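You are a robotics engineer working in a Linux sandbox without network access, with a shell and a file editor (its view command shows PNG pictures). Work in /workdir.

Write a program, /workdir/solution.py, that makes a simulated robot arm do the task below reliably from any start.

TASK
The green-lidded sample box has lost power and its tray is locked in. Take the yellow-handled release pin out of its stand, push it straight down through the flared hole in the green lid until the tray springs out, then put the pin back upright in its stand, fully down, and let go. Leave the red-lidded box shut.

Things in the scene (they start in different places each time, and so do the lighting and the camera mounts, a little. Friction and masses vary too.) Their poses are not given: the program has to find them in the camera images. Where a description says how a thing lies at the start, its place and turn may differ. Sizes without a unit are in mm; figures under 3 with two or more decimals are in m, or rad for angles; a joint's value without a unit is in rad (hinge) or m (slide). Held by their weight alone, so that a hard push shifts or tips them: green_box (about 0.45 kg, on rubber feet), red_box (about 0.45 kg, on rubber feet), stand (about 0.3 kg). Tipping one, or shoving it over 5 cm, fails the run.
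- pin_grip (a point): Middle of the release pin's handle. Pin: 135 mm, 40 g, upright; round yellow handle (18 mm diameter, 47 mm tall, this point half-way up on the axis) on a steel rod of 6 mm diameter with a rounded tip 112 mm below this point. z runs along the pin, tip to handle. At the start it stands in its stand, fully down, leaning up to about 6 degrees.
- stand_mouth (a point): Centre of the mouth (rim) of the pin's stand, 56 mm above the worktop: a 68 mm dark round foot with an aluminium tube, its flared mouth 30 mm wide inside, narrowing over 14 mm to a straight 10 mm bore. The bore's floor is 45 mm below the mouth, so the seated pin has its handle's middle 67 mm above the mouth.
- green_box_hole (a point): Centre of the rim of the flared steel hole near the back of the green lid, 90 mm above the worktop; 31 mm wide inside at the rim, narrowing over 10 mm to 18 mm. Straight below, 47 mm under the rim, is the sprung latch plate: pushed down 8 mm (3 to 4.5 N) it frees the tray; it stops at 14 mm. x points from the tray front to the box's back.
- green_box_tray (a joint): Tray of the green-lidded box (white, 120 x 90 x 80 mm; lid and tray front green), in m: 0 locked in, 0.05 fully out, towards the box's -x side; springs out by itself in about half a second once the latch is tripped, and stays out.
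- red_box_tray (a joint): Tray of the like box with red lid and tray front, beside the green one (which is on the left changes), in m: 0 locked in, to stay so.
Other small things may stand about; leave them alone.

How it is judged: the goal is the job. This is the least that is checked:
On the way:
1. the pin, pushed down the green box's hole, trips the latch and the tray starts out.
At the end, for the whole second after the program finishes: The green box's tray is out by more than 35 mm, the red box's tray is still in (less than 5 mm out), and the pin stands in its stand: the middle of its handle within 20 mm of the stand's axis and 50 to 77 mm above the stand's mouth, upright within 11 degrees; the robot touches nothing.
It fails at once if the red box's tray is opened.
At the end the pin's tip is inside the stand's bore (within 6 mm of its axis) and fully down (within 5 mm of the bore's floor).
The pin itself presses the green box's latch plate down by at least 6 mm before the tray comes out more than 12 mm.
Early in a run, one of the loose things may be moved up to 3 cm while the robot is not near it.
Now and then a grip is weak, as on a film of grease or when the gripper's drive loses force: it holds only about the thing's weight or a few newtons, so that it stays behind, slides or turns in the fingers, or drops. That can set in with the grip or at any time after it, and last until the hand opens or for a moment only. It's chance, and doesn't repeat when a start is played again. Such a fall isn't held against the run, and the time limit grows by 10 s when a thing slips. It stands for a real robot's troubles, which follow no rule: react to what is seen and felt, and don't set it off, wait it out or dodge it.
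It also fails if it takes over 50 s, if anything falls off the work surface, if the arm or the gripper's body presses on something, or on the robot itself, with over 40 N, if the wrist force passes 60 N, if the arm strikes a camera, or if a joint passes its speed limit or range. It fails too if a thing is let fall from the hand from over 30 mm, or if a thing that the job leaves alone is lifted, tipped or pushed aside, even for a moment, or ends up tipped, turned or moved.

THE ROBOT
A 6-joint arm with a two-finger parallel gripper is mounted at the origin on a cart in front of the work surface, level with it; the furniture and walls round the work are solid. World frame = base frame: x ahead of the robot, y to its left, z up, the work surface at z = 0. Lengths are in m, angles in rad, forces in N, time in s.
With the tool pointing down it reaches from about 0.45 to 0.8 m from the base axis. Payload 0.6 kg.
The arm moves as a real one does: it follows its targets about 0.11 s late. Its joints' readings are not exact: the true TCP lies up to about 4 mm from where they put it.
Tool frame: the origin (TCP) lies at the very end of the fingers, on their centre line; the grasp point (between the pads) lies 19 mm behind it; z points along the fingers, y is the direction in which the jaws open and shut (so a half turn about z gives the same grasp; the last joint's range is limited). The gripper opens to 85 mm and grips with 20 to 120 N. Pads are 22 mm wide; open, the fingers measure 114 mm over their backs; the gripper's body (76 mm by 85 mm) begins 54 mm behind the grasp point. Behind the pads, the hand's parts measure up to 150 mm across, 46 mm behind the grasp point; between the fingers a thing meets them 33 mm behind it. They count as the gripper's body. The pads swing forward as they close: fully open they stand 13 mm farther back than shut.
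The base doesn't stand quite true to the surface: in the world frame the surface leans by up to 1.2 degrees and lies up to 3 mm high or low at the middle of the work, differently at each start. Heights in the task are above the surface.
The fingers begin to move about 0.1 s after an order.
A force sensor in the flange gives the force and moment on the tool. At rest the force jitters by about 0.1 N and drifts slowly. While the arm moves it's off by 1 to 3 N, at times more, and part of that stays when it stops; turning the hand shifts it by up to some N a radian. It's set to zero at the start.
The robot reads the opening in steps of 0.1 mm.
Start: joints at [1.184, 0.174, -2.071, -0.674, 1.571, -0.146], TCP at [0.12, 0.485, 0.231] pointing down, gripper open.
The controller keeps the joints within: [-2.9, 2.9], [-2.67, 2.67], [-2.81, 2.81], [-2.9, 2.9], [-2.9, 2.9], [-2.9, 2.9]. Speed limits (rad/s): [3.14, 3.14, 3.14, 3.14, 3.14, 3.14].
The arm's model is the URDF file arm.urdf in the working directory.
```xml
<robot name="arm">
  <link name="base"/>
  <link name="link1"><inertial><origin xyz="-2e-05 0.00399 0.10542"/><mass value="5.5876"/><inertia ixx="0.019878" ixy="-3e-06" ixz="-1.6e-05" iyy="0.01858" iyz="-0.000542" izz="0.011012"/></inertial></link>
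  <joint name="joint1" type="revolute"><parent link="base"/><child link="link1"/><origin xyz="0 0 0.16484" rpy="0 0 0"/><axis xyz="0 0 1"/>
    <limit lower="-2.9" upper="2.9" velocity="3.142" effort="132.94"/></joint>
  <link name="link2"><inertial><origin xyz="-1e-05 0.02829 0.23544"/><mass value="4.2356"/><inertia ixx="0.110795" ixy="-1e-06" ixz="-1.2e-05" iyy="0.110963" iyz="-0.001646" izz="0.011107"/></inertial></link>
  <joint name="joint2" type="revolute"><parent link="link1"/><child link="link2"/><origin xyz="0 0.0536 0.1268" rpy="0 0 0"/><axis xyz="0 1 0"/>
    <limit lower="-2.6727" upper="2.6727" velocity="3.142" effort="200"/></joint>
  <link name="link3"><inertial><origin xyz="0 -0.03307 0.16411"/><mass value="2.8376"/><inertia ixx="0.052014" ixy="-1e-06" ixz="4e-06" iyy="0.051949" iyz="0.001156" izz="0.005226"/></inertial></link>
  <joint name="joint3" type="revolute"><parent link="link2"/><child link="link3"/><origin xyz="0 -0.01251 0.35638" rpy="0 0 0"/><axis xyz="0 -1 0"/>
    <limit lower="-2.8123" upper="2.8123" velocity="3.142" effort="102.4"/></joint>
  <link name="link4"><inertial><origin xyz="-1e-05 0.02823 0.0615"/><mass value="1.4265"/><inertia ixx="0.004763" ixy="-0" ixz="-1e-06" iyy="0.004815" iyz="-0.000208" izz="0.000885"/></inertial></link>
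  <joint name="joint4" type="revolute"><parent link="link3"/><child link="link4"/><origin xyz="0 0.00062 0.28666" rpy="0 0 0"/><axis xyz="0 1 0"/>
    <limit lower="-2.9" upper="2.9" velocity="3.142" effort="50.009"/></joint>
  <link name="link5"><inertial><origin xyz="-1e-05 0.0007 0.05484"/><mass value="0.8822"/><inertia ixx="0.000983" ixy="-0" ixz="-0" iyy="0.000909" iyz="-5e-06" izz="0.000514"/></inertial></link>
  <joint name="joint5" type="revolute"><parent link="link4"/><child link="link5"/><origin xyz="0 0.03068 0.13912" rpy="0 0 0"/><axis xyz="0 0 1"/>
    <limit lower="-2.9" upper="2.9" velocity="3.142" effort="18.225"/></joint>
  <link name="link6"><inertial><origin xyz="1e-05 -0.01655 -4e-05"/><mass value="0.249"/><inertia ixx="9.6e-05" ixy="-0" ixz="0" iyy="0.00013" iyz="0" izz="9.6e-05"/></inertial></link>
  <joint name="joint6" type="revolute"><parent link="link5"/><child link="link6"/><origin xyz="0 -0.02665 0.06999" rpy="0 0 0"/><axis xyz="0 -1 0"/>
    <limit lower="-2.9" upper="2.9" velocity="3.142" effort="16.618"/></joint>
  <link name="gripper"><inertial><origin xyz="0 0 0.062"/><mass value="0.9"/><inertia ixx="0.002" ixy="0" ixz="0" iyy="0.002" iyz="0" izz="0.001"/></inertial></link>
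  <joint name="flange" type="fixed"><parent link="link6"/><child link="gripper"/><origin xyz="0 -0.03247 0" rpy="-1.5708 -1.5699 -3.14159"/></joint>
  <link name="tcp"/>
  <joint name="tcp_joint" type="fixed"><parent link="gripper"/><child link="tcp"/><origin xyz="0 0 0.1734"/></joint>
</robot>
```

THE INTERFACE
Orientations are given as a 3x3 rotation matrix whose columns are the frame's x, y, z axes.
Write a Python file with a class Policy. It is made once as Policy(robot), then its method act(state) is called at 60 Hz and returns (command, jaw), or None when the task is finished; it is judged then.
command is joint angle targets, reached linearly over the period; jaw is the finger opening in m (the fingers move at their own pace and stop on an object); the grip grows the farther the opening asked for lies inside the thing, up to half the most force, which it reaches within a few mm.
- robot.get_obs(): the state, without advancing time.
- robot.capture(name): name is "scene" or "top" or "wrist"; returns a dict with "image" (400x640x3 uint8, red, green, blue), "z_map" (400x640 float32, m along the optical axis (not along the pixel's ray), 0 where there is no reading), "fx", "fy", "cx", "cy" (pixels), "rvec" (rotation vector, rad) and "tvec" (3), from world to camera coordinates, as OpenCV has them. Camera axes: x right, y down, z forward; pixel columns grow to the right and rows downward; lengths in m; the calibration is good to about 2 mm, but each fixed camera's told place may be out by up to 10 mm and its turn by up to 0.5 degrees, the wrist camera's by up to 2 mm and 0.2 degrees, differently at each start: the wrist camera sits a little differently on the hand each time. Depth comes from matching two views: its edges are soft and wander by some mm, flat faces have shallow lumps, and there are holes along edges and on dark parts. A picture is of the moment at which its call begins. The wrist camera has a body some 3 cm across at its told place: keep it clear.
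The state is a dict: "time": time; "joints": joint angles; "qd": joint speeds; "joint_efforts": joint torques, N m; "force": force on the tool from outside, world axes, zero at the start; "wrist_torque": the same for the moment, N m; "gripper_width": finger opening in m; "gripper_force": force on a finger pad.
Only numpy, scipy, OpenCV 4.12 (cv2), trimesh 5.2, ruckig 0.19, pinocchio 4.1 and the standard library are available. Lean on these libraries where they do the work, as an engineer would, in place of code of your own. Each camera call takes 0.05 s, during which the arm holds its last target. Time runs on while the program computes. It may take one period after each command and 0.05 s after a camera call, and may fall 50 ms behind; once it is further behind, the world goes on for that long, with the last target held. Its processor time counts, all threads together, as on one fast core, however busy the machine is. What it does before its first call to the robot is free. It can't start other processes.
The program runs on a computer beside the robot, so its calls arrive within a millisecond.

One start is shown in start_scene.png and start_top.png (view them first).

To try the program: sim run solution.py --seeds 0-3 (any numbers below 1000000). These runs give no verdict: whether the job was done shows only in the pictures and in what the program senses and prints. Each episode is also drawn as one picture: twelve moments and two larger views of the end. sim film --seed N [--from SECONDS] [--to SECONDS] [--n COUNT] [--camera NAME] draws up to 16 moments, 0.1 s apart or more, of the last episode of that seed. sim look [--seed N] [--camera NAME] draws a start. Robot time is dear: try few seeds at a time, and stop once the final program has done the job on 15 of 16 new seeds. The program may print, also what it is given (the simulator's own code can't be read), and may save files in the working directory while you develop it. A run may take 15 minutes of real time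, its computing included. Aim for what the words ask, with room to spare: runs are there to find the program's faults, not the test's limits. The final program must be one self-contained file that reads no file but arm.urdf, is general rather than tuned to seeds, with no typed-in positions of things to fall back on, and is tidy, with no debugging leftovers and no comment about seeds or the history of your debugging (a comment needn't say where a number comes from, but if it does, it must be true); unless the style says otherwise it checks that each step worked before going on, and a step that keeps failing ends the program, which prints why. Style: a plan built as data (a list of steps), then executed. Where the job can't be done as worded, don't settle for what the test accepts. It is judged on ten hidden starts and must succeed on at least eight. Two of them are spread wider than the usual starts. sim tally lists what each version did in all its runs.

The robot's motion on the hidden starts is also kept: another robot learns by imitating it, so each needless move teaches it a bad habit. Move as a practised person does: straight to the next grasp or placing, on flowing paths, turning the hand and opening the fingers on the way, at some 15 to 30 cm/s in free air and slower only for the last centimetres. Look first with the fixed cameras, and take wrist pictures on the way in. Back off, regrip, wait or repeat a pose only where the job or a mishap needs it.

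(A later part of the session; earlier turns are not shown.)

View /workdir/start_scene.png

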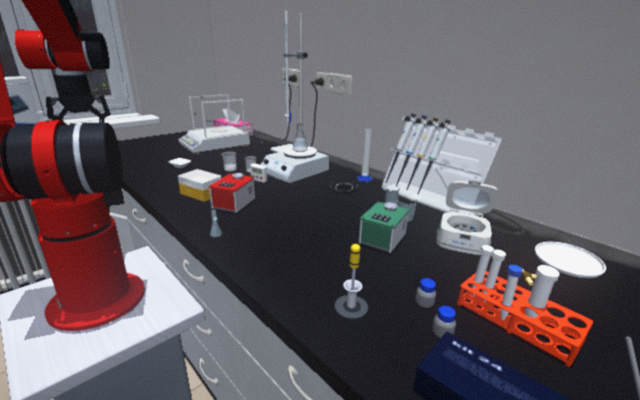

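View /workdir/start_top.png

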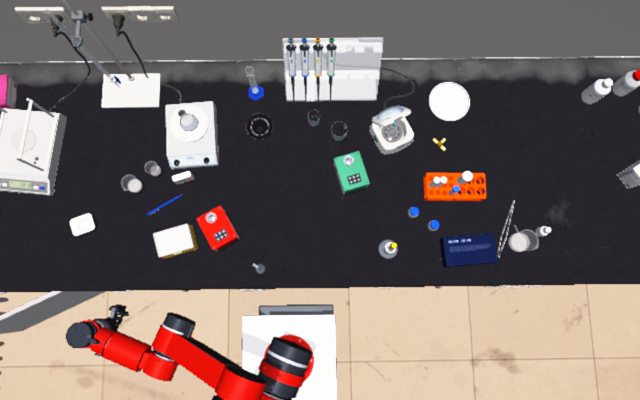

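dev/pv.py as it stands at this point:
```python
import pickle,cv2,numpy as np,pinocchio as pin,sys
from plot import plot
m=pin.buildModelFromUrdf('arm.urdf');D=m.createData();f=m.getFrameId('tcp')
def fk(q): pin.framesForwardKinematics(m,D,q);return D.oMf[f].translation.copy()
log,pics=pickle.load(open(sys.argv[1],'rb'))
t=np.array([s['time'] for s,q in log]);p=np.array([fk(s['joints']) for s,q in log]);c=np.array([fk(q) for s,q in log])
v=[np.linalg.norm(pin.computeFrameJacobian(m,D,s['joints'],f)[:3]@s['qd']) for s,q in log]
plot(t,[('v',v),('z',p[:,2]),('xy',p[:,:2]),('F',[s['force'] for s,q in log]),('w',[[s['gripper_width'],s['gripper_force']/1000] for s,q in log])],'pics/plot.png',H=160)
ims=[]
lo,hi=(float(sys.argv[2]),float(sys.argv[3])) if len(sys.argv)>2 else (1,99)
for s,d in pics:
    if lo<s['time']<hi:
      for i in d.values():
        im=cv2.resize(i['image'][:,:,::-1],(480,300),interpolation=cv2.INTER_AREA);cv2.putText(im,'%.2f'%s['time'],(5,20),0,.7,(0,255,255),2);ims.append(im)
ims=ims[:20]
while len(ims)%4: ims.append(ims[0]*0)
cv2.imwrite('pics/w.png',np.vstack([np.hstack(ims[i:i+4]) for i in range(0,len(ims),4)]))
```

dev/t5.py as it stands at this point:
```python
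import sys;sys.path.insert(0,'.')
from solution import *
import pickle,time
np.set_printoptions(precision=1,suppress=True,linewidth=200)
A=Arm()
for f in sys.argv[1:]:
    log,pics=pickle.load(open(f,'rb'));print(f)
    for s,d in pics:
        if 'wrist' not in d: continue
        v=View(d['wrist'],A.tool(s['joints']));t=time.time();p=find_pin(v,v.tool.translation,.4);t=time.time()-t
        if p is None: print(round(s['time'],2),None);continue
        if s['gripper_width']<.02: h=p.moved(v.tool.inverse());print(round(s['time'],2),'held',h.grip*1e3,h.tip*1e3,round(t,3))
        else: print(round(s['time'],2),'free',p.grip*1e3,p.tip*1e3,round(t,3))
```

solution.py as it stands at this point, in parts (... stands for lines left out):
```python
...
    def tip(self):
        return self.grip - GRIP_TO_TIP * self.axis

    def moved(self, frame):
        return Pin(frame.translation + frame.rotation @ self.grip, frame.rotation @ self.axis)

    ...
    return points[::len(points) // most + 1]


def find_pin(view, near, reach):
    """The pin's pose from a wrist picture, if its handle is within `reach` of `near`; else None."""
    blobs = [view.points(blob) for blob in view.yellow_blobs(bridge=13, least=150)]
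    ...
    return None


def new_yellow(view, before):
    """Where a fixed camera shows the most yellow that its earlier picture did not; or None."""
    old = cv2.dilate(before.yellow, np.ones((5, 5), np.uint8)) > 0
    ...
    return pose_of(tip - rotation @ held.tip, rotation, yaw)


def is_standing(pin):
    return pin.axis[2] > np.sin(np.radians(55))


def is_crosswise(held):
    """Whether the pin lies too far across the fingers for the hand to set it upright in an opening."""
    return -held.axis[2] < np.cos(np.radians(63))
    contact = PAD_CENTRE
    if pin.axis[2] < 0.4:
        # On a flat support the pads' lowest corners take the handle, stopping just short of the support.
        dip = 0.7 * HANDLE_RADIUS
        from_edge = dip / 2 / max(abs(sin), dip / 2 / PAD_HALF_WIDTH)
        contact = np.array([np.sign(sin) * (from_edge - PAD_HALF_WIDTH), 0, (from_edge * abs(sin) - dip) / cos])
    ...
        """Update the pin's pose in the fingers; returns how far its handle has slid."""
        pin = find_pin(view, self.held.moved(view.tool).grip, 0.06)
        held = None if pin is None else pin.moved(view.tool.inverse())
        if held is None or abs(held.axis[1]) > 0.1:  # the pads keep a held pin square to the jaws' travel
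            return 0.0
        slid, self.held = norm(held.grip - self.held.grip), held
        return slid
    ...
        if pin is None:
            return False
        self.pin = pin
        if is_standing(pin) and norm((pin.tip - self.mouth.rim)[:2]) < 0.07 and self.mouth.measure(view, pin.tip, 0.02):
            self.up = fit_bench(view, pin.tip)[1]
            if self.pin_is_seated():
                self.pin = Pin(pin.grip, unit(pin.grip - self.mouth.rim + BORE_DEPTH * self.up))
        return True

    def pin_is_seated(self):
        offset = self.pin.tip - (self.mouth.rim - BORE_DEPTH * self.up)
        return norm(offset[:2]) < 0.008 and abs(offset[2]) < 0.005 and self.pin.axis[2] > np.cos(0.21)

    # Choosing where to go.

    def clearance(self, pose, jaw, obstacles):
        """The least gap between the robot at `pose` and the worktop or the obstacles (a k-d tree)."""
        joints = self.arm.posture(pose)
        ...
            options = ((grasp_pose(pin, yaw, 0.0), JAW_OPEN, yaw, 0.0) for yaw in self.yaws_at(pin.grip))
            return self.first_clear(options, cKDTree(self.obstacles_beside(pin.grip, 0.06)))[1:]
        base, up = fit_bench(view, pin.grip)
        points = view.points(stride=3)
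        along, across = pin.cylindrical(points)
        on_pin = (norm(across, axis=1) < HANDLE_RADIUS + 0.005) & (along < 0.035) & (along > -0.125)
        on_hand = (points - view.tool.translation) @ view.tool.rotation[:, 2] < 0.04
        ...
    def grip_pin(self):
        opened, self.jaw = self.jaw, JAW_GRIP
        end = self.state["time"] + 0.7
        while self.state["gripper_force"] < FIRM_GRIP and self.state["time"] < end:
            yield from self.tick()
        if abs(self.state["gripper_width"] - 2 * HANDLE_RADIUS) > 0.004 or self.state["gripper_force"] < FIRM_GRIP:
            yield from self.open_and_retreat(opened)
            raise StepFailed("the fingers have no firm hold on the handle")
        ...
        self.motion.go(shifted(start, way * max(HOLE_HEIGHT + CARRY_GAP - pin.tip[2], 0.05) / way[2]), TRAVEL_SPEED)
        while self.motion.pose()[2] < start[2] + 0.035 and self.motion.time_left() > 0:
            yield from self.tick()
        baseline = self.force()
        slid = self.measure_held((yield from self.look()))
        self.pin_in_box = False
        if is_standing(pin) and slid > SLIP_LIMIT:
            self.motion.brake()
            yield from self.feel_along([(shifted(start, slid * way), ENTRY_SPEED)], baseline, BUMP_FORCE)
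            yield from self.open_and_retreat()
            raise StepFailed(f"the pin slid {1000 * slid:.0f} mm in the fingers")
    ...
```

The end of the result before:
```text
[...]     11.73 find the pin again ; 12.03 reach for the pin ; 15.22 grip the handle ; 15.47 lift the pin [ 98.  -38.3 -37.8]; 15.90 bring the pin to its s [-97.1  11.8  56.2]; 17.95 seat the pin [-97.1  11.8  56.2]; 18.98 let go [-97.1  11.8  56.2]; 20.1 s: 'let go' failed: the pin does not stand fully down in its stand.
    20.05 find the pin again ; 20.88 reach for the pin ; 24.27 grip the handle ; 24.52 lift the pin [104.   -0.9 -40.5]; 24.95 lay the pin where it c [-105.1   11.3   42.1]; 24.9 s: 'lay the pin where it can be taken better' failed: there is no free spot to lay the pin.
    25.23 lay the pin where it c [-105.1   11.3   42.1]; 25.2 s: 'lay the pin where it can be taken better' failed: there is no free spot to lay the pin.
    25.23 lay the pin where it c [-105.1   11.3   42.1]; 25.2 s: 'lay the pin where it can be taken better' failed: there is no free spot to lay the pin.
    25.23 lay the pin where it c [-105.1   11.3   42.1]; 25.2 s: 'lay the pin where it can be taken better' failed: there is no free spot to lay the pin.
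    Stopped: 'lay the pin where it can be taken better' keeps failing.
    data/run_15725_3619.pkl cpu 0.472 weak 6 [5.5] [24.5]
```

```bash
cd /workdir; python dev/pv.py data/run_15705_6347.pkl 11.9 12.8; cp pics/w.png pics/w1.png;python dev/pv.py data/run_15725_3619.pkl 11.1 99; cp pics/w.png pics/w2.png; python dev/pv.py data/run_15660_4690.pkl 3 19.5
```

View /workdir/pics/w.png

View /workdir/pics/plot.png

View /workdir/pics/w1.png

View /workdir/pics/w2.png

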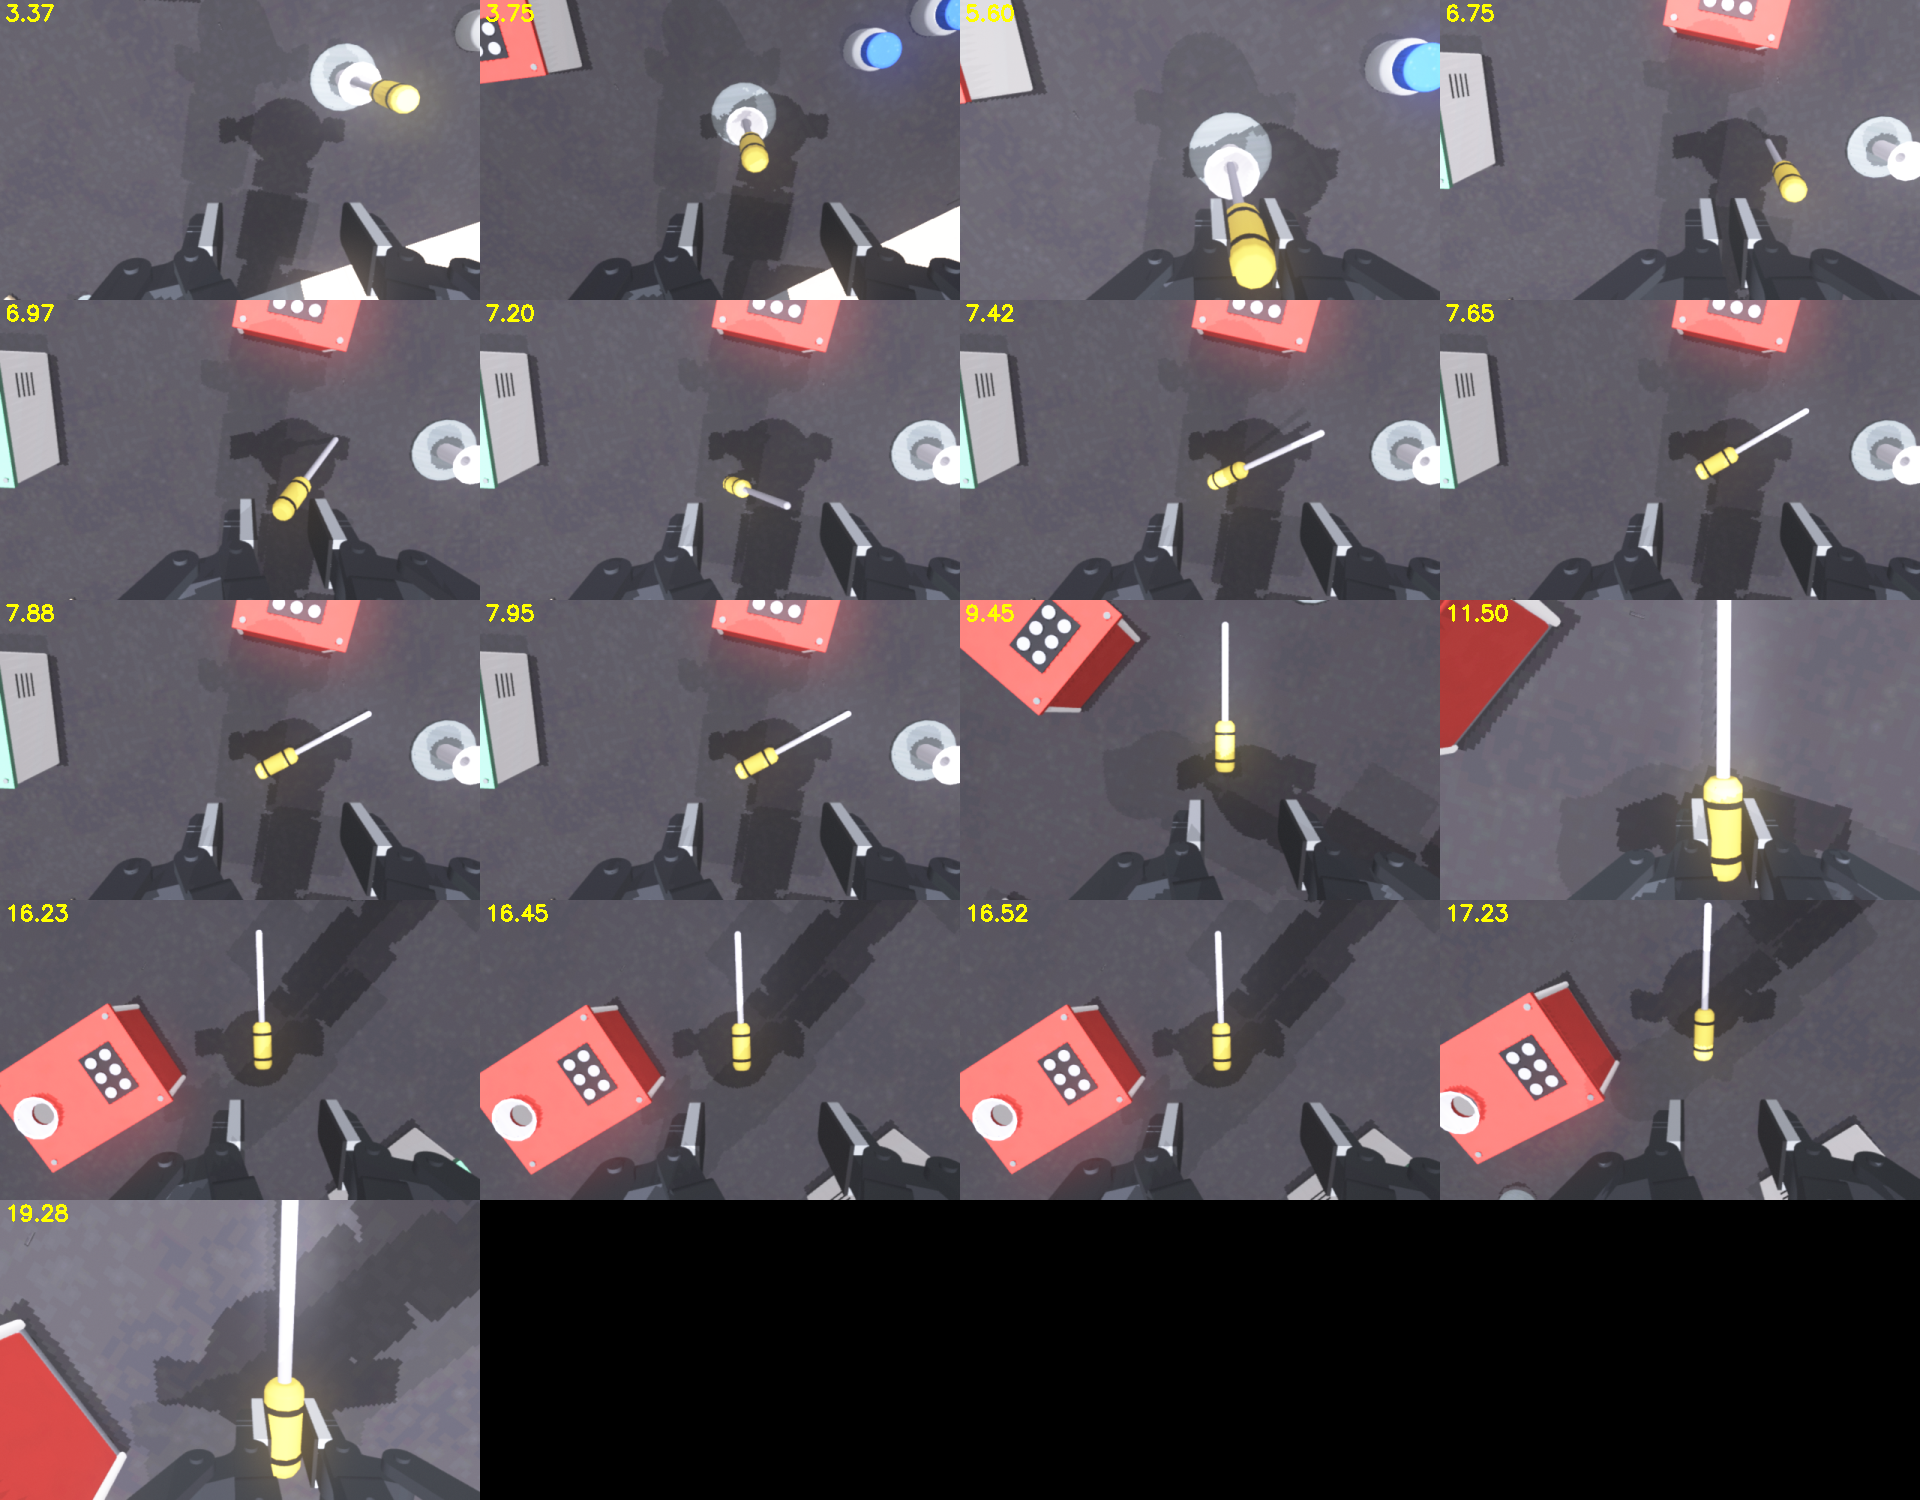

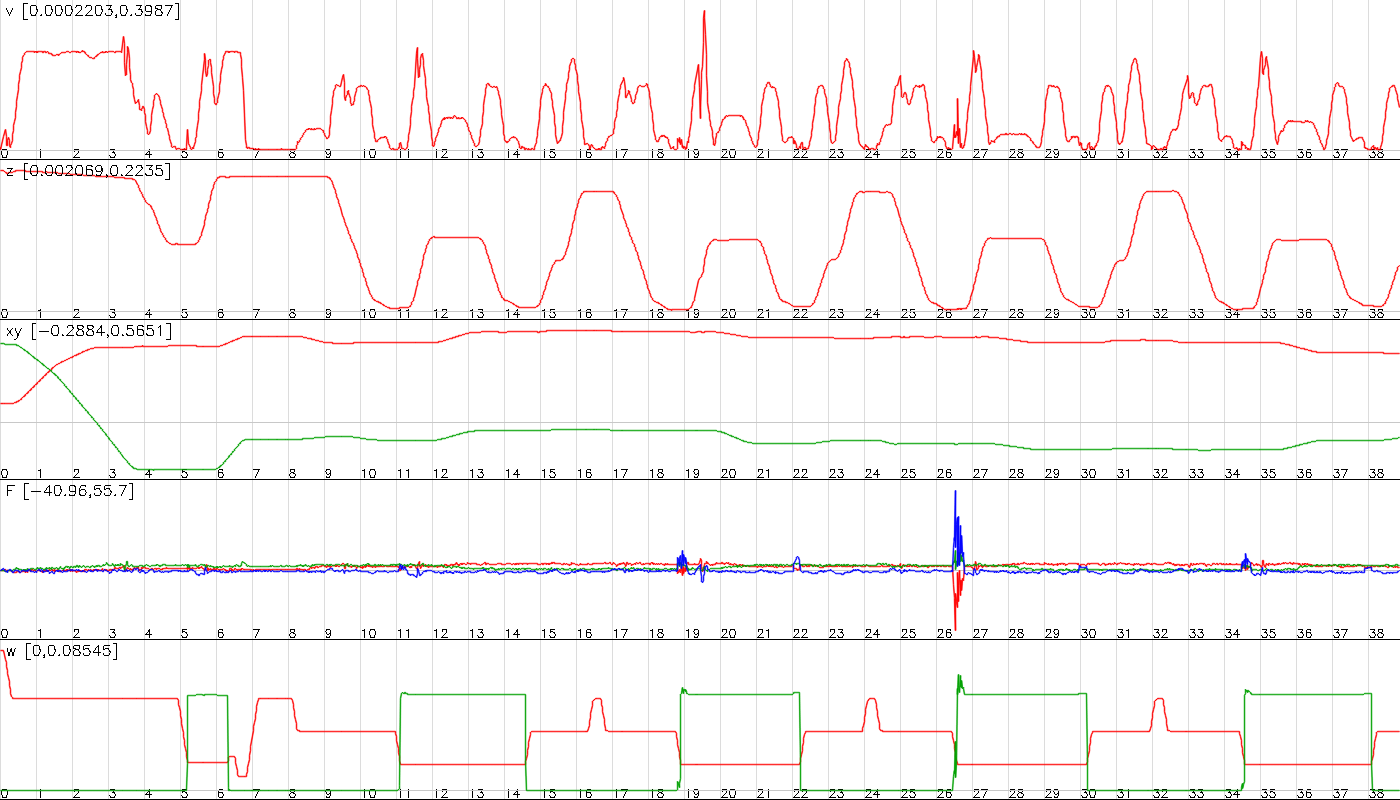

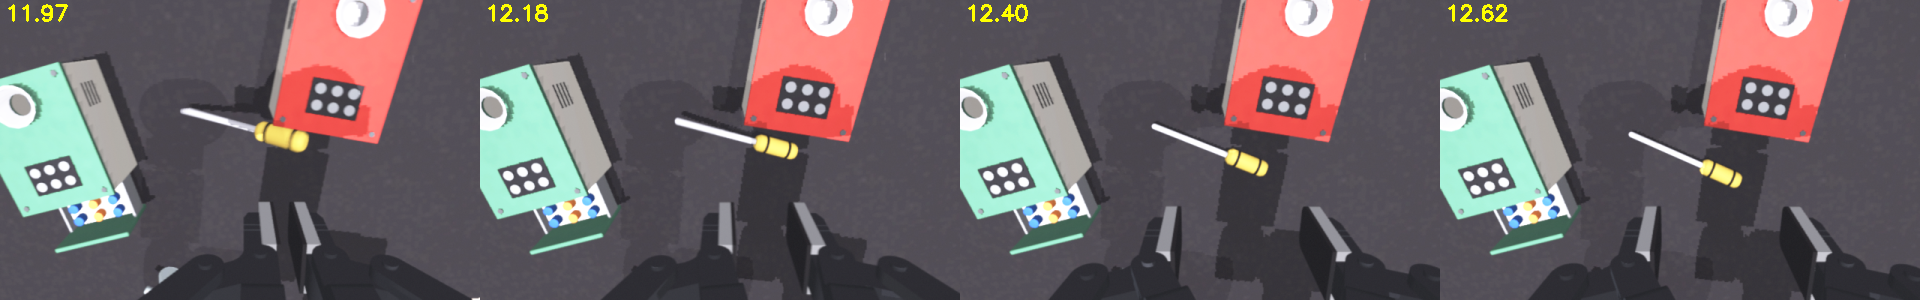

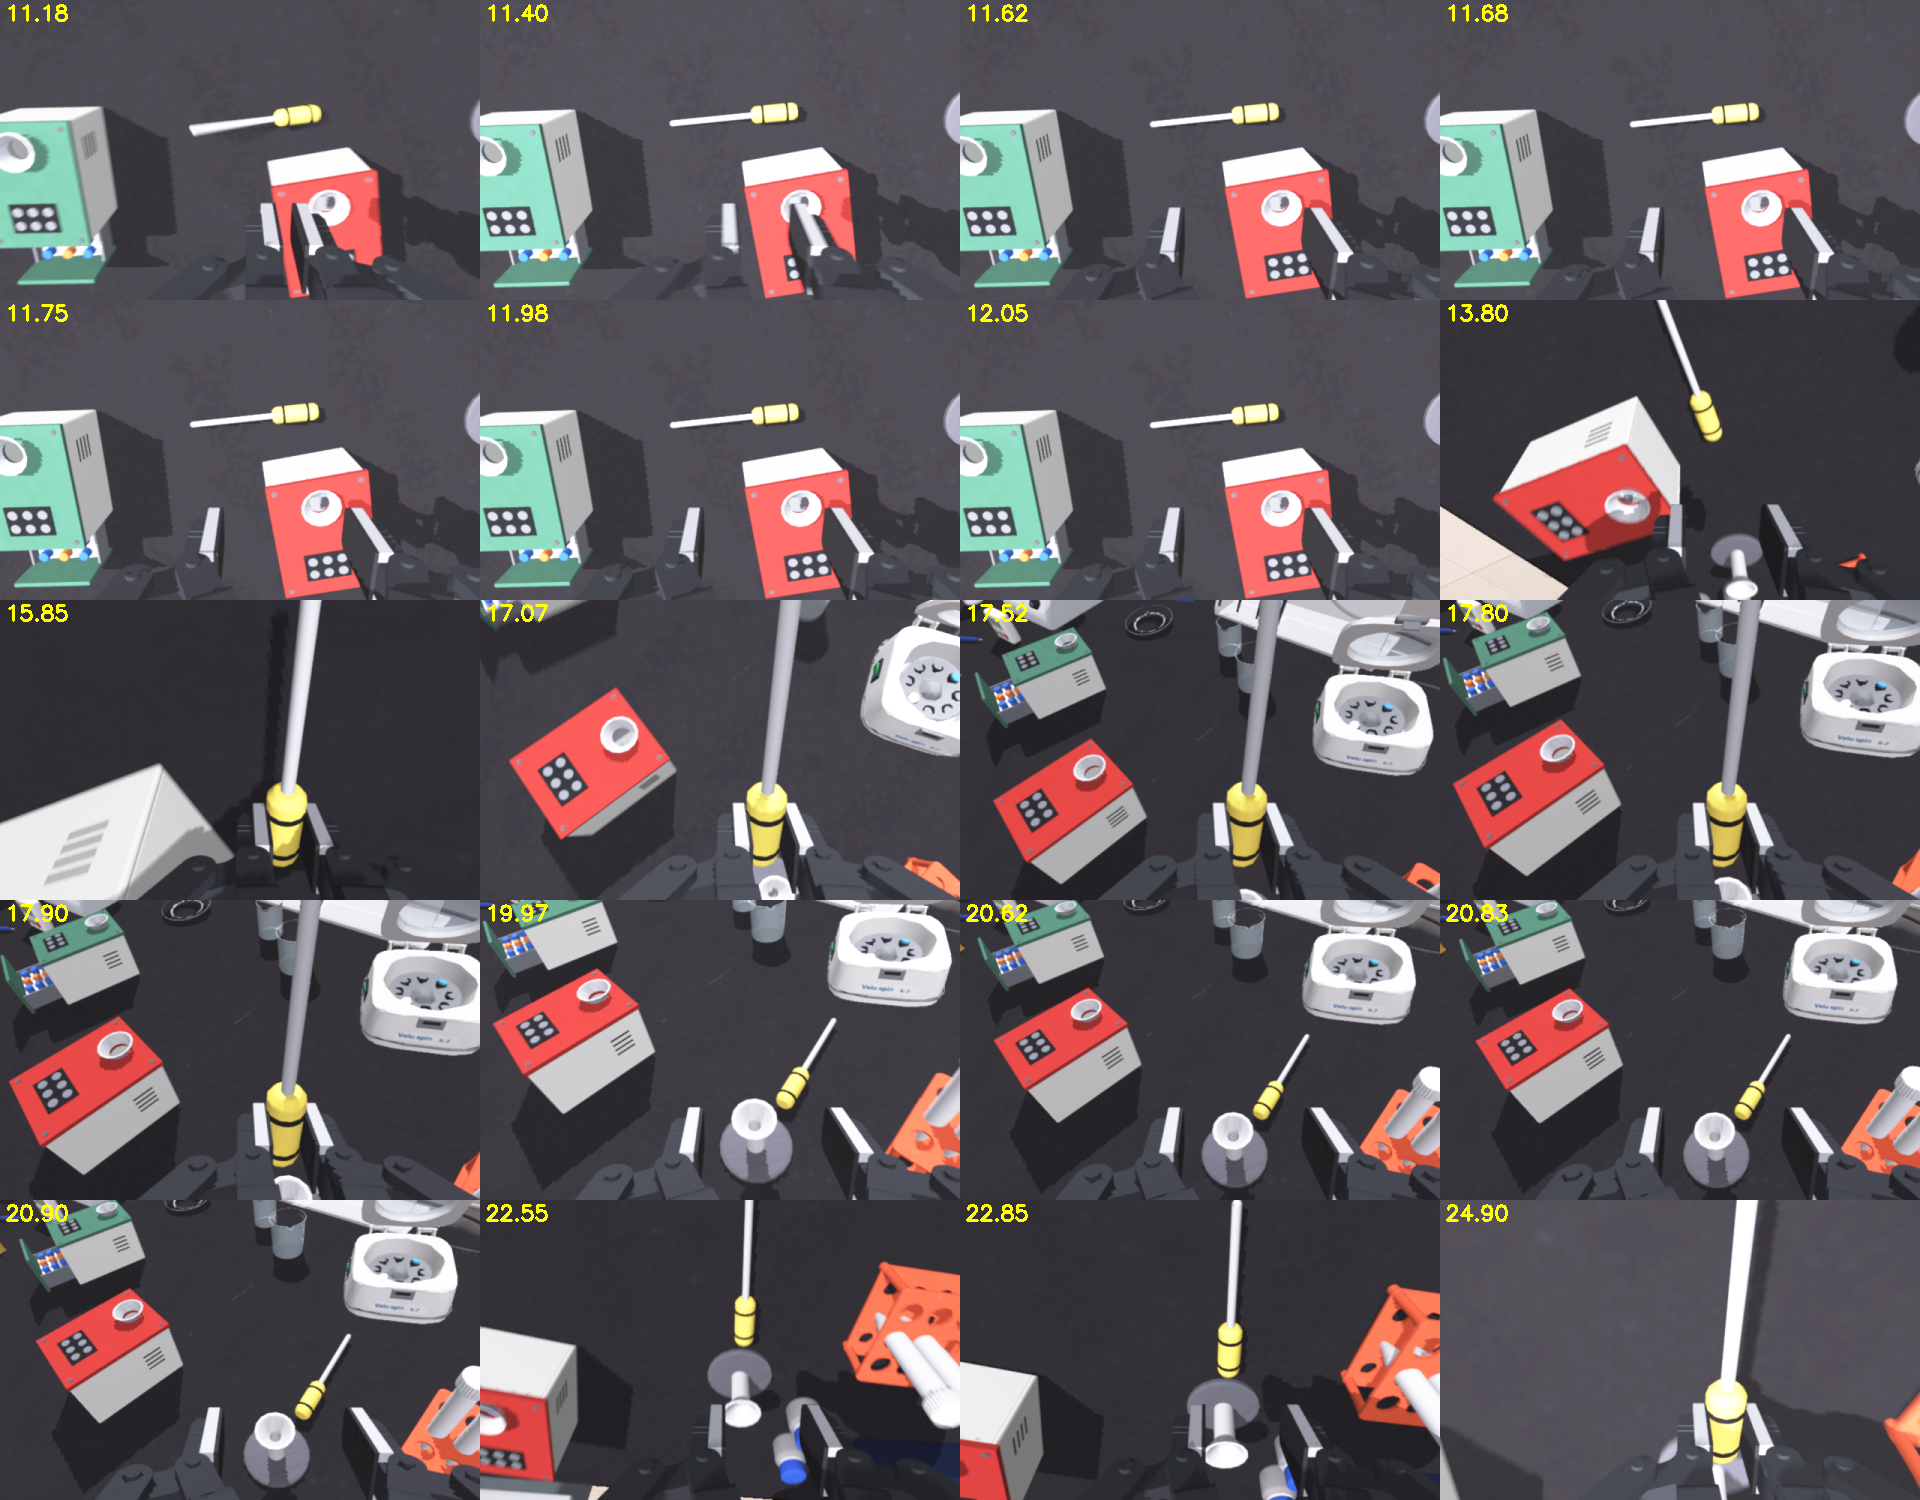

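```bash
cd /workdir; python - <<'E'
s=open('solution.py').read()
def cut(a,b,new):
    global s
    i=s.index(a);j=s.index(b,i);s=s[:i]+new+s[j:]
def rep(a,b):
    global s
    assert a in s,a
    s=s.replace(a,b)
cut("def find_pin(view","def new_yellow",'''def find_rod(pin, slender):
    """Of the slender points near the handle's axis, either way, the longest run in one direction."""
    offsets = slender - pin.grip
    length = norm(offsets, axis=1)
    rod = thinned(slender[(length > 0.032) & (length < GRIP_TO_TIP) & (abs(offsets @ pin.axis) > 0.96 * length)], 400)
    if len(rod) == 0:
        return rod
    directions, length = unit(rod - pin.grip), norm(rod - pin.grip, axis=1)
    agree = directions @ directions.T > np.cos(0.05)
    stretch = np.int32(length / 0.004)[:, None] == np.arange(int(GRIP_TO_TIP / 0.004))
    return thinned(rod[agree[np.argmax(np.log1p(np.float32(agree) @ np.float32(stretch)).sum(axis=1))]], 100)


def find_pin(view, near, reach):
    """The pin's pose from a wrist picture, if its handle is within `reach` of `near`; else None."""
    blobs = [view.points(blob) for blob in view.yellow_blobs(bridge=13, least=150)]
    blobs = [(norm(np.median(points, axis=0) - near), thinned(points, 200)) for points in blobs if len(points) > 80]
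    filled = cv2.morphologyEx(view.depth, cv2.MORPH_CLOSE, np.ones((35, 35), np.uint8))
    slender = view.points((filled - view.depth > 0.004) & (view.yellow == 0))
    x, y, z = ((slender - view.tool.translation) @ view.tool.rotation).T
    slender = slender[(z > 0.005) | ((x > 0.025) & (abs(y) < 0.008))]  # leaves out the hand itself
    for distance, handle in sorted(blobs, key=lambda blob: blob[0]):
        middle = np.median(handle, axis=0)
        handle = handle[norm(handle - middle, axis=1) < 0.045]
        if distance > reach or len(handle) < 40:
            continue
        longest = np.linalg.svd(handle - handle.mean(axis=0), full_matrices=False)[2][0]
        centre = handle.mean(axis=0) + 0.7 * HANDLE_RADIUS * unit(middle - view.eye)
        pin = fit_pin(Pin(centre, longest * np.copysign(1, longest[2])), handle, np.empty((0, 3)), view.eye)
        rod = find_rod(pin, slender)
        if len(rod) >= 12:
            pin = fit_pin(Pin(pin.grip, unit(pin.grip - rod.mean(axis=0))), handle, rod, view.eye)
        elif not (is_standing(pin) and pin.grip[2] > LID_HEIGHT):  # seen from above, the handle can hide the rod
            continue
        if np.median(abs(handle_gaps(pin, handle))) < 0.002:
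            return pin
    return None


''')
cut("def is_standing","def is_crosswise","")
rep("""    def moved(self, frame):""","""    @property
    def standing(self):
        return self.axis[2] > np.sin(np.radians(55))

    def moved(self, frame):""")
import re
s=re.sub(r"is_standing\((self\.pin|pin)\)",r"\1.standing",s)
rep("""        if held is None or abs(held.axis[1]) > 0.1:  # the pads keep a held pin square to the jaws' travel
""","""        # The pads keep a held pin square to the jaws' travel, and it cannot turn end over end.
        if held is None or abs(held.axis[1]) > 0.15 or held.axis @ self.held.axis < -0.2:
""")
cut("    def pin_is_seated","    # Choosing where",'''    def pin_is_seated(self):
        """Judged mainly by the handle's place, which is seen much better than the rod's direction."""
        from_floor = self.pin.grip - (self.mouth.rim - BORE_DEPTH * self.up)
        return (abs(norm(from_floor) - GRIP_TO_TIP) < 0.004 and unit(from_floor) @ self.up > np.cos(0.19)
                and unit(from_floor) @ self.pin.axis > np.cos(0.3))

''')
rep("self.mouth.measure(view, pin.tip, 0.02):\n            self.up = fit_bench(view, pin.tip)[1]","self.mouth.measure(view, pin.tip, 0.03):\n            self.up = fit_bench(view, pin.tip)[1]")
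rep("dip = 0.7 * HANDLE_RADIUS","dip = HANDLE_RADIUS * (0.45 + 0.3 * abs(sin))")
rep("""        points = view.points(stride=3)
""","""        spread = cv2.morphologyEx(view.depth, cv2.MORPH_GRADIENT, np.ones((3, 3), np.uint8))
        points = view.points(spread < 0.012, stride=3)  # leaves out readings smeared across edges
""")
rep("""        while self.state["gripper_force"] < FIRM_GRIP and self.state["time"] < end:
            yield from self.tick()
""","""        baseline = self.force()
        while self.state["gripper_force"] < FIRM_GRIP and self.state["time"] < end:
            yield from self.tick()
            if (self.state["force"] - baseline)[2] > BUMP_FORCE and self.motion.time_left() == 0:
                self.rise_to(self.motion.goal[2] + 0.002)  # the closing fingertips have met the worktop
""")
open('solution.py','w').write(s)
E
cat > dev/t6.py <<'E'
import sys;sys.path.insert(0,'.')
from solution import *
import pickle,time
np.set_printoptions(precision=1,suppress=True,linewidth=200)
def load(f):
    log,pics=pickle.load(open(f,'rb'))
    class R:
        capture=staticmethod(lambda n:[d[n] for s,d in pics if n in d][0]); get_obs=staticmethod(lambda:log[0][0])
    p=Policy(R)
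    for i in range(3): p.act(log[0][0])
    return p,log,pics
if __name__=='__main__':
  for f,ts in (('15660_4690',(7.95,16.52)),('15656_6521',(7.77,15.89)),('15705_6347',(13.12,13.47)),('15725_3619',(12.05,))):
    p,log,pics=load(f'data/run_{f}.pkl')
    for t in ts:
        s,d=min(pics,key=lambda x:abs(x[0]['time']-t));v=View(d['wrist'],p.arm.tool(s['joints']))
        p.measure_free(v,v.tool.translation,.5);p.motion=Motion(pose_of(v.tool.translation,v.tool.rotation,0))
        print(f,t,p.pin.grip*1e3,p.pin.axis*57,'rel heading',np.degrees(nearest_angle(azimuth(-p.pin.axis)-azimuth(p.pin.grip),0)).round())
        def fc(options,ob):
            for o in list(options)[:14:2]:
                q=p.arm.posture(o[0])
                if q is None: print('  ',np.degrees(o[3]).round(),None);continue
                S=p.arm.spheres(q,o[1]);dd,ii=ob.query(S[:,:3]);g=dd-S[:,3];k=g.argmin();print('  ',np.degrees(o[3]).round(),q,k,(g[k]*1e3).round(),ob.data[ii[k]]*1e3,'floor',((S[12:,2]-S[12:,3]).min()*1e3).round(),p.arm.posture(backed_off(o[0],.11)))
            return o
        p.first_clear=fc;p.choose_grasp(v)
E
python dev/t6.py; python dev/t5.py data/run_15660_4690.pkl | head -5;  python dev/t5.py data/run_15725_3619.pkl | grep held
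```

```text
15660_4690 7.95 [ 488.9 -103.6    9.4] [-17.3  54.3   1.3] rel heading -60.0
   42.0 [-0.1  1.3 -2.2 -2.3  0.9  1.1] 19 69.0 [299.5  97.8  26.5] floor 32.0 [ 0.1  0.9 -2.4 -2.   0.9  1.3]
   35.0 [-0.1  1.2 -2.2 -2.2  1.   1.1] 14 86.0 [ 618.9 -104.5   69.8] floor 34.0 [ 0.   0.8 -2.4 -1.9  1.   1.2]
   50.0 [-0.   1.4 -2.1 -2.3  0.8  1.1] 19 43.0 [299.5  97.8  26.5] floor 23.0 [ 0.2  1.1 -2.4 -2.1  0.7  1.3]
   30.0 [-0.2  1.2 -2.3 -2.1  1.1  1. ] 14 83.0 [ 618.9 -104.5   69.8] floor 36.0 [-0.   0.8 -2.4 -1.8  1.1  1.2]
   12.0 [-0.3  1.  -2.3 -1.8  1.4  1. ] 14 74.0 [ 618.9 -104.5   69.8] floor 39.0 [-0.2  0.5 -2.3 -1.4  1.4  1. ]
   0.0 [-0.4  0.9 -2.2 -1.5  1.6  0.9] 18 67.0 [ 596.1 -170.6   80.8] floor 38.0 [-0.4  0.5 -2.2 -1.1  1.6  0.9]
   -20.0 [-0.5  0.8 -2.1 -1.   1.8  0.8] 18 49.0 [ 595.2 -174.8   78. ] floor 38.0 [-0.5  0.5 -1.9 -0.6  1.8  0.7]
15660_4690 16.52 [555.7 -46.9   8.7] [45.2 34.8 -0.1] rel heading -138.0
   42.0 [-0.   0.9 -1.4 -0.2  1.1  2.6] 14 19.0 [628.6 -95.   64.7] floor 31.0 [ 0.   1.  -1.   0.3  1.2  2.6]
   35.0 [-0.1  0.9 -1.5 -0.4  1.2  2.5] 14 18.0 [628.6 -95.   64.7] floor 34.0 [-0.   0.8 -1.2  0.   1.2  2.6]
   50.0 [-0.   1.  -1.2  0.1  1.1  2.7] 14 21.0 [628.6 -95.   64.7] floor 27.0 [ 0.   1.2 -0.6  0.6  1.1  2.7]
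   30.0 [-0.1  0.9 -1.6 -0.5  1.2  2.5] 14 17.0 [626.6 -95.3  77.7] floor 35.0 [-0.   0.8 -1.4 -0.2  1.2  2.5]
   12.0 [-0.2  0.8 -1.9 -1.   1.4  2.3] 14 19.0 [626.6 -95.3  77.7] floor 38.0 [-0.1  0.6 -1.8 -0.7  1.4  2.4]
   0.0 [-0.2  0.9 -2.  -1.3  1.6  2.3] 14 26.0 [ 623.  -102.5   75.7] floor 38.0 [-0.2  0.6 -2.  -1.   1.6  2.3]
   -20.0 [-0.3  1.  -2.2 -1.8  1.9  2.2] 14 35.0 [ 614.6 -120.6   76.5] floor 38.0 [-0.4  0.7 -2.3 -1.6  1.9  2.1]
15656_6521 7.77 [ 466.8 -207.6   10.7] [ 7.9 56.4  1.5] rel heading -74.0
   42.0 [-0.3  1.1 -2.2 -1.9  0.8  1.4] 16 -35.0 [ 474.5 -143.1   84.5] floor 33.0 [-0.1  0.7 -2.3 -1.4  0.8  1.6]
   35.0 [-0.3  1.1 -2.2 -1.8  1.   1.3] 16 -27.0 [ 474.8 -156.9   84.1] floor 36.0 [-0.2  0.7 -2.3 -1.4  1.   1.5]
   50.0 [-0.2  1.2 -2.1 -1.9  0.7  1.4] 16 -43.0 [ 475.6 -133.9   82.9] floor 29.0 [-0.1  0.8 -2.2 -1.4  0.7  1.7]
   30.0 [-0.4  1.  -2.2 -1.8  1.1  1.3] 16 -22.0 [ 476.7 -158.    84.2] floor 37.0 [-0.2  0.7 -2.3 -1.4  1.1  1.4]
   12.0 [-0.5  0.9 -2.2 -1.6  1.4  1.2] 16 -0.0 [ 476.7 -158.    84.2] floor 40.0 [-0.4  0.5 -2.2 -1.3  1.4  1.3]
   0.0 [-0.6  0.9 -2.2 -1.5  1.6  1.1] 16 18.0 [ 476.7 -158.    84.2] floor 40.0 [-0.6  0.5 -2.2 -1.1  1.6  1.1]
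   -20.0 [-0.7  0.8 -2.1 -1.1  1.9  1. ] 3 40.0 [ 448.4 -154.5   22.2] floor 40.0 [-0.8  0.5 -2.  -0.7  1.9  0.9]
15656_6521 15.89 [ 498.4 -285.    10.8] [12.5 55.6  0.1] rel heading -73.0
   42.0 [-0.4  1.1 -2.  -1.7  0.9  1.3] 17 10.0 [ 525.9 -159.7   84.6] floor 33.0 [-0.3  0.8 -2.1 -1.3  0.8  1.5]
   35.0 [-0.4  1.1 -2.  -1.6  1.   1.3] 16 26.0 [ 514.  -168.    73.9] floor 36.0 [-0.3  0.8 -2.1 -1.3  1.   1.4]
   50.0 [-0.4  1.2 -1.9 -1.7  0.7  1.4] 17 -10.0 [ 525.9 -159.7   84.6] floor 29.0 [-0.2  0.9 -2.  -1.3  0.7  1.6]
   30.0 [-0.5  1.1 -2.  -1.6  1.1  1.3] 16 35.0 [ 514.  -168.    73.9] floor 38.0 [-0.4  0.7 -2.1 -1.3  1.1  1.4]
   12.0 [-0.6  0.9 -2.  -1.4  1.4  1.2] 16 62.0 [ 500.3 -168.4   72.5] floor 40.0 [-0.5  0.6 -2.  -1.1  1.4  1.3]
   0.0 [-0.7  0.9 -2.  -1.3  1.6  1.1] 14 82.0 [ 596.7 -233.    20. ] floor 40.0 [-0.7  0.6 -1.9 -1.   1.6  1.1]
   -20.0 [-0.8  0.9 -1.8 -0.9  1.9  1. ] 18 45.0 [ 509.5 -440.6   55. ] floor 40.0 [-0.8  0.6 -1.7 -0.6  1.9  0.9]
15705_6347 13.12 [436.7 -50.    7.5] [-28.7 -49.2   2. ] rel heading 66.0
   42.0 [-0.6  1.1 -2.5 -1.9  2.3 -1.7] 15 25.0 [ 497.8 -117.1   76.7] floor 30.0 [-0.8  0.5 -2.6 -1.3  2.3 -1.9]
   35.0 [-0.6  1.1 -2.5 -2.   2.2 -1.6] 15 23.0 [ 497.8 -117.1   76.7] floor 32.0 [-0.7  0.5 -2.6 -1.4  2.2 -1.8]
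   50.0 [-0.7  1.1 -2.5 -1.8  2.4 -1.8] 15 29.0 [ 497.8 -117.1   76.7] floor 26.0 [-0.9  0.5 -2.5 -1.1  2.4 -2.1]
   30.0 [-0.5  1.  -2.5 -2.   2.1 -1.6] 15 21.0 [ 502.9 -100.    74.5] floor 34.0 [-0.7  0.5 -2.6 -1.4  2.1 -1.7]
   12.0 [-0.4  0.9 -2.5 -1.9  1.8 -1.4] 15 17.0 [ 502.9 -100.    74.5] floor 37.0 [-0.4  0.4 -2.5 -1.4  1.8 -1.5]
   0.0 [-0.3  0.9 -2.4 -1.7  1.6 -1.3] 15 14.0 [510.  -77.7  78.1] floor 36.0 [-0.3  0.4 -2.4 -1.3  1.6 -1.3]
   -20.0 [-0.1  0.8 -2.3 -1.4  1.3 -1.1] 15 9.0 [516.1 -50.8  76.6] floor 36.0 [-0.   0.4 -2.2 -0.9  1.3 -1.1]
15705_6347 13.47 [437.2 -51.    7.1] [-28.7 -49.2   1.8] rel heading 66.0
   42.0 [-0.6  1.1 -2.5 -1.9  2.3 -1.7] 15 27.0 [ 502.6 -105.8   75.4] floor 29.0 [-0.8  0.5 -2.6 -1.3  2.3 -1.9]
   35.0 [-0.6  1.1 -2.5 -2.   2.2 -1.6] 15 23.0 [ 502.7 -103.9   75.1] floor 32.0 [-0.7  0.5 -2.6 -1.4  2.2 -1.8]
   50.0 [-0.7  1.1 -2.5 -1.8  2.4 -1.8] 15 31.0 [ 498.8 -125.5   75.4] floor 25.0 [-0.9  0.5 -2.5 -1.1  2.4 -2.1]
   30.0 [-0.5  1.  -2.5 -2.   2.1 -1.6] 15 21.0 [ 502.7 -103.9   75.1] floor 34.0 [-0.7  0.5 -2.6 -1.4  2.1 -1.7]
   12.0 [-0.4  0.9 -2.5 -1.9  1.8 -1.4] 15 17.0 [506.4 -91.6  76.8] floor 37.0 [-0.4  0.4 -2.5 -1.4  1.8 -1.5]
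   0.0 [-0.3  0.9 -2.4 -1.7  1.6 -1.3] 15 12.0 [509.1 -76.5  74.3] floor 36.0 [-0.3  0.4 -2.4 -1.3  1.6 -1.3]
   -20.0 [-0.1  0.8 -2.3 -1.4  1.3 -1.1] 15 9.0 [515.5 -60.5  77.4] floor 36.0 [-0.   0.4 -2.2 -0.9  1.3 -1.1]
15725_3619 12.05 [ 564.1 -185.5    3.4] [-11.4 -55.8   0.8] rel heading 97.0
   42.0 [-0.7  0.9 -1.7 -0.7  2.2 -2.2] 14 -20.0 [ 513.1 -214.4   57.4] floor 26.0 [-0.8  0.8 -1.5 -0.3  2.2 -2.3]
   35.0 [-0.6  0.9 -1.7 -0.8  2.1 -2.1] 14 -19.0 [ 514.2 -207.3   60.3] floor 28.0 [-0.7  0.7 -1.6 -0.5  2.1 -2.2]
   50.0 [-0.7  1.  -1.6 -0.5  2.3 -2.3] 14 -20.0 [ 514.  -218.8   50.8] floor 22.0 [-0.8  0.9 -1.4 -0.1  2.3 -2.4]
   30.0 [-0.6  0.9 -1.8 -0.9  2.  -2. ] 14 -20.0 [ 514.6 -204.    64.8] floor 30.0 [-0.7  0.7 -1.7 -0.6  2.  -2.1]
   12.0 [-0.5  0.9 -1.9 -1.1  1.8 -1.9] 14 -18.0 [ 515.9 -187.6   72.2] floor 33.0 [-0.5  0.6 -1.8 -0.8  1.8 -1.9]
   0.0 [-0.4  0.9 -1.9 -1.2  1.6 -1.8] 14 -16.0 [ 516.4 -172.9   73.2] floor 32.0 [-0.4  0.6 -1.9 -1.   1.6 -1.8]
   -20.0 [-0.3  1.  -1.9 -1.3  1.2 -1.7] 14 -15.0 [ 519.6 -152.8   71.2] floor 32.0 [-0.2  0.7 -1.9 -1.   1.2 -1.6]
data/run_15660_4690.pkl
3.37 free [ 467.6 -286.6  124.1] [ 467.  -286.9   12.1] 0.02
3.75 free [ 467.3 -286.7  124.8] [ 475.7 -285.4   13.1] 0.015
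5.6 held [ -0.3   0.2 -18.6] [-6.6  3.2 93.1] 0.015
6.75 held [-19.1  60.8  88.4] [-21.7  73.9 199.6] 0.013
5.88 held [  0.7   0.3 -21. ] [-0.5  1.9 90.9] 0.015
7.57 held [  0.7   0.4 -21.4] [-1.9  1.2 90.6] 0.015
7.95 held [  0.7   0.7 -21.1] [-1.6  0.9 90.9] 0.015
9.48 held [  0.8   0.5 -20.8] [-2.7  0.7 91.2] 0.014
9.98 held [  0.7   0.6 -21.1] [-0.9  1.6 90.9] 0.014
11.18 held [  5.6  39.7 199.3] [ -3.8 -71.4 188.7] 0.013
15.85 held [-2.   0.3 -2.6] [103.3   0.8 -40.8] 0.014
17.07 held [-2.9  0.2 -2.6] [102.4   1.7 -40.7] 0.016
17.52 held [-2.1  0.5 -2.7] [103.    0.9 -41.3] 0.019
17.8 held [-2.2  0.7 -2.7] [103.    1.3 -41.2] 0.019
17.9 held [-2.3  0.6 -2.5] [102.9   1.2 -41. ] 0.02
24.9 held [-2.7  0.5 -1.9] [102.3   0.3 -40.7] 0.013
```

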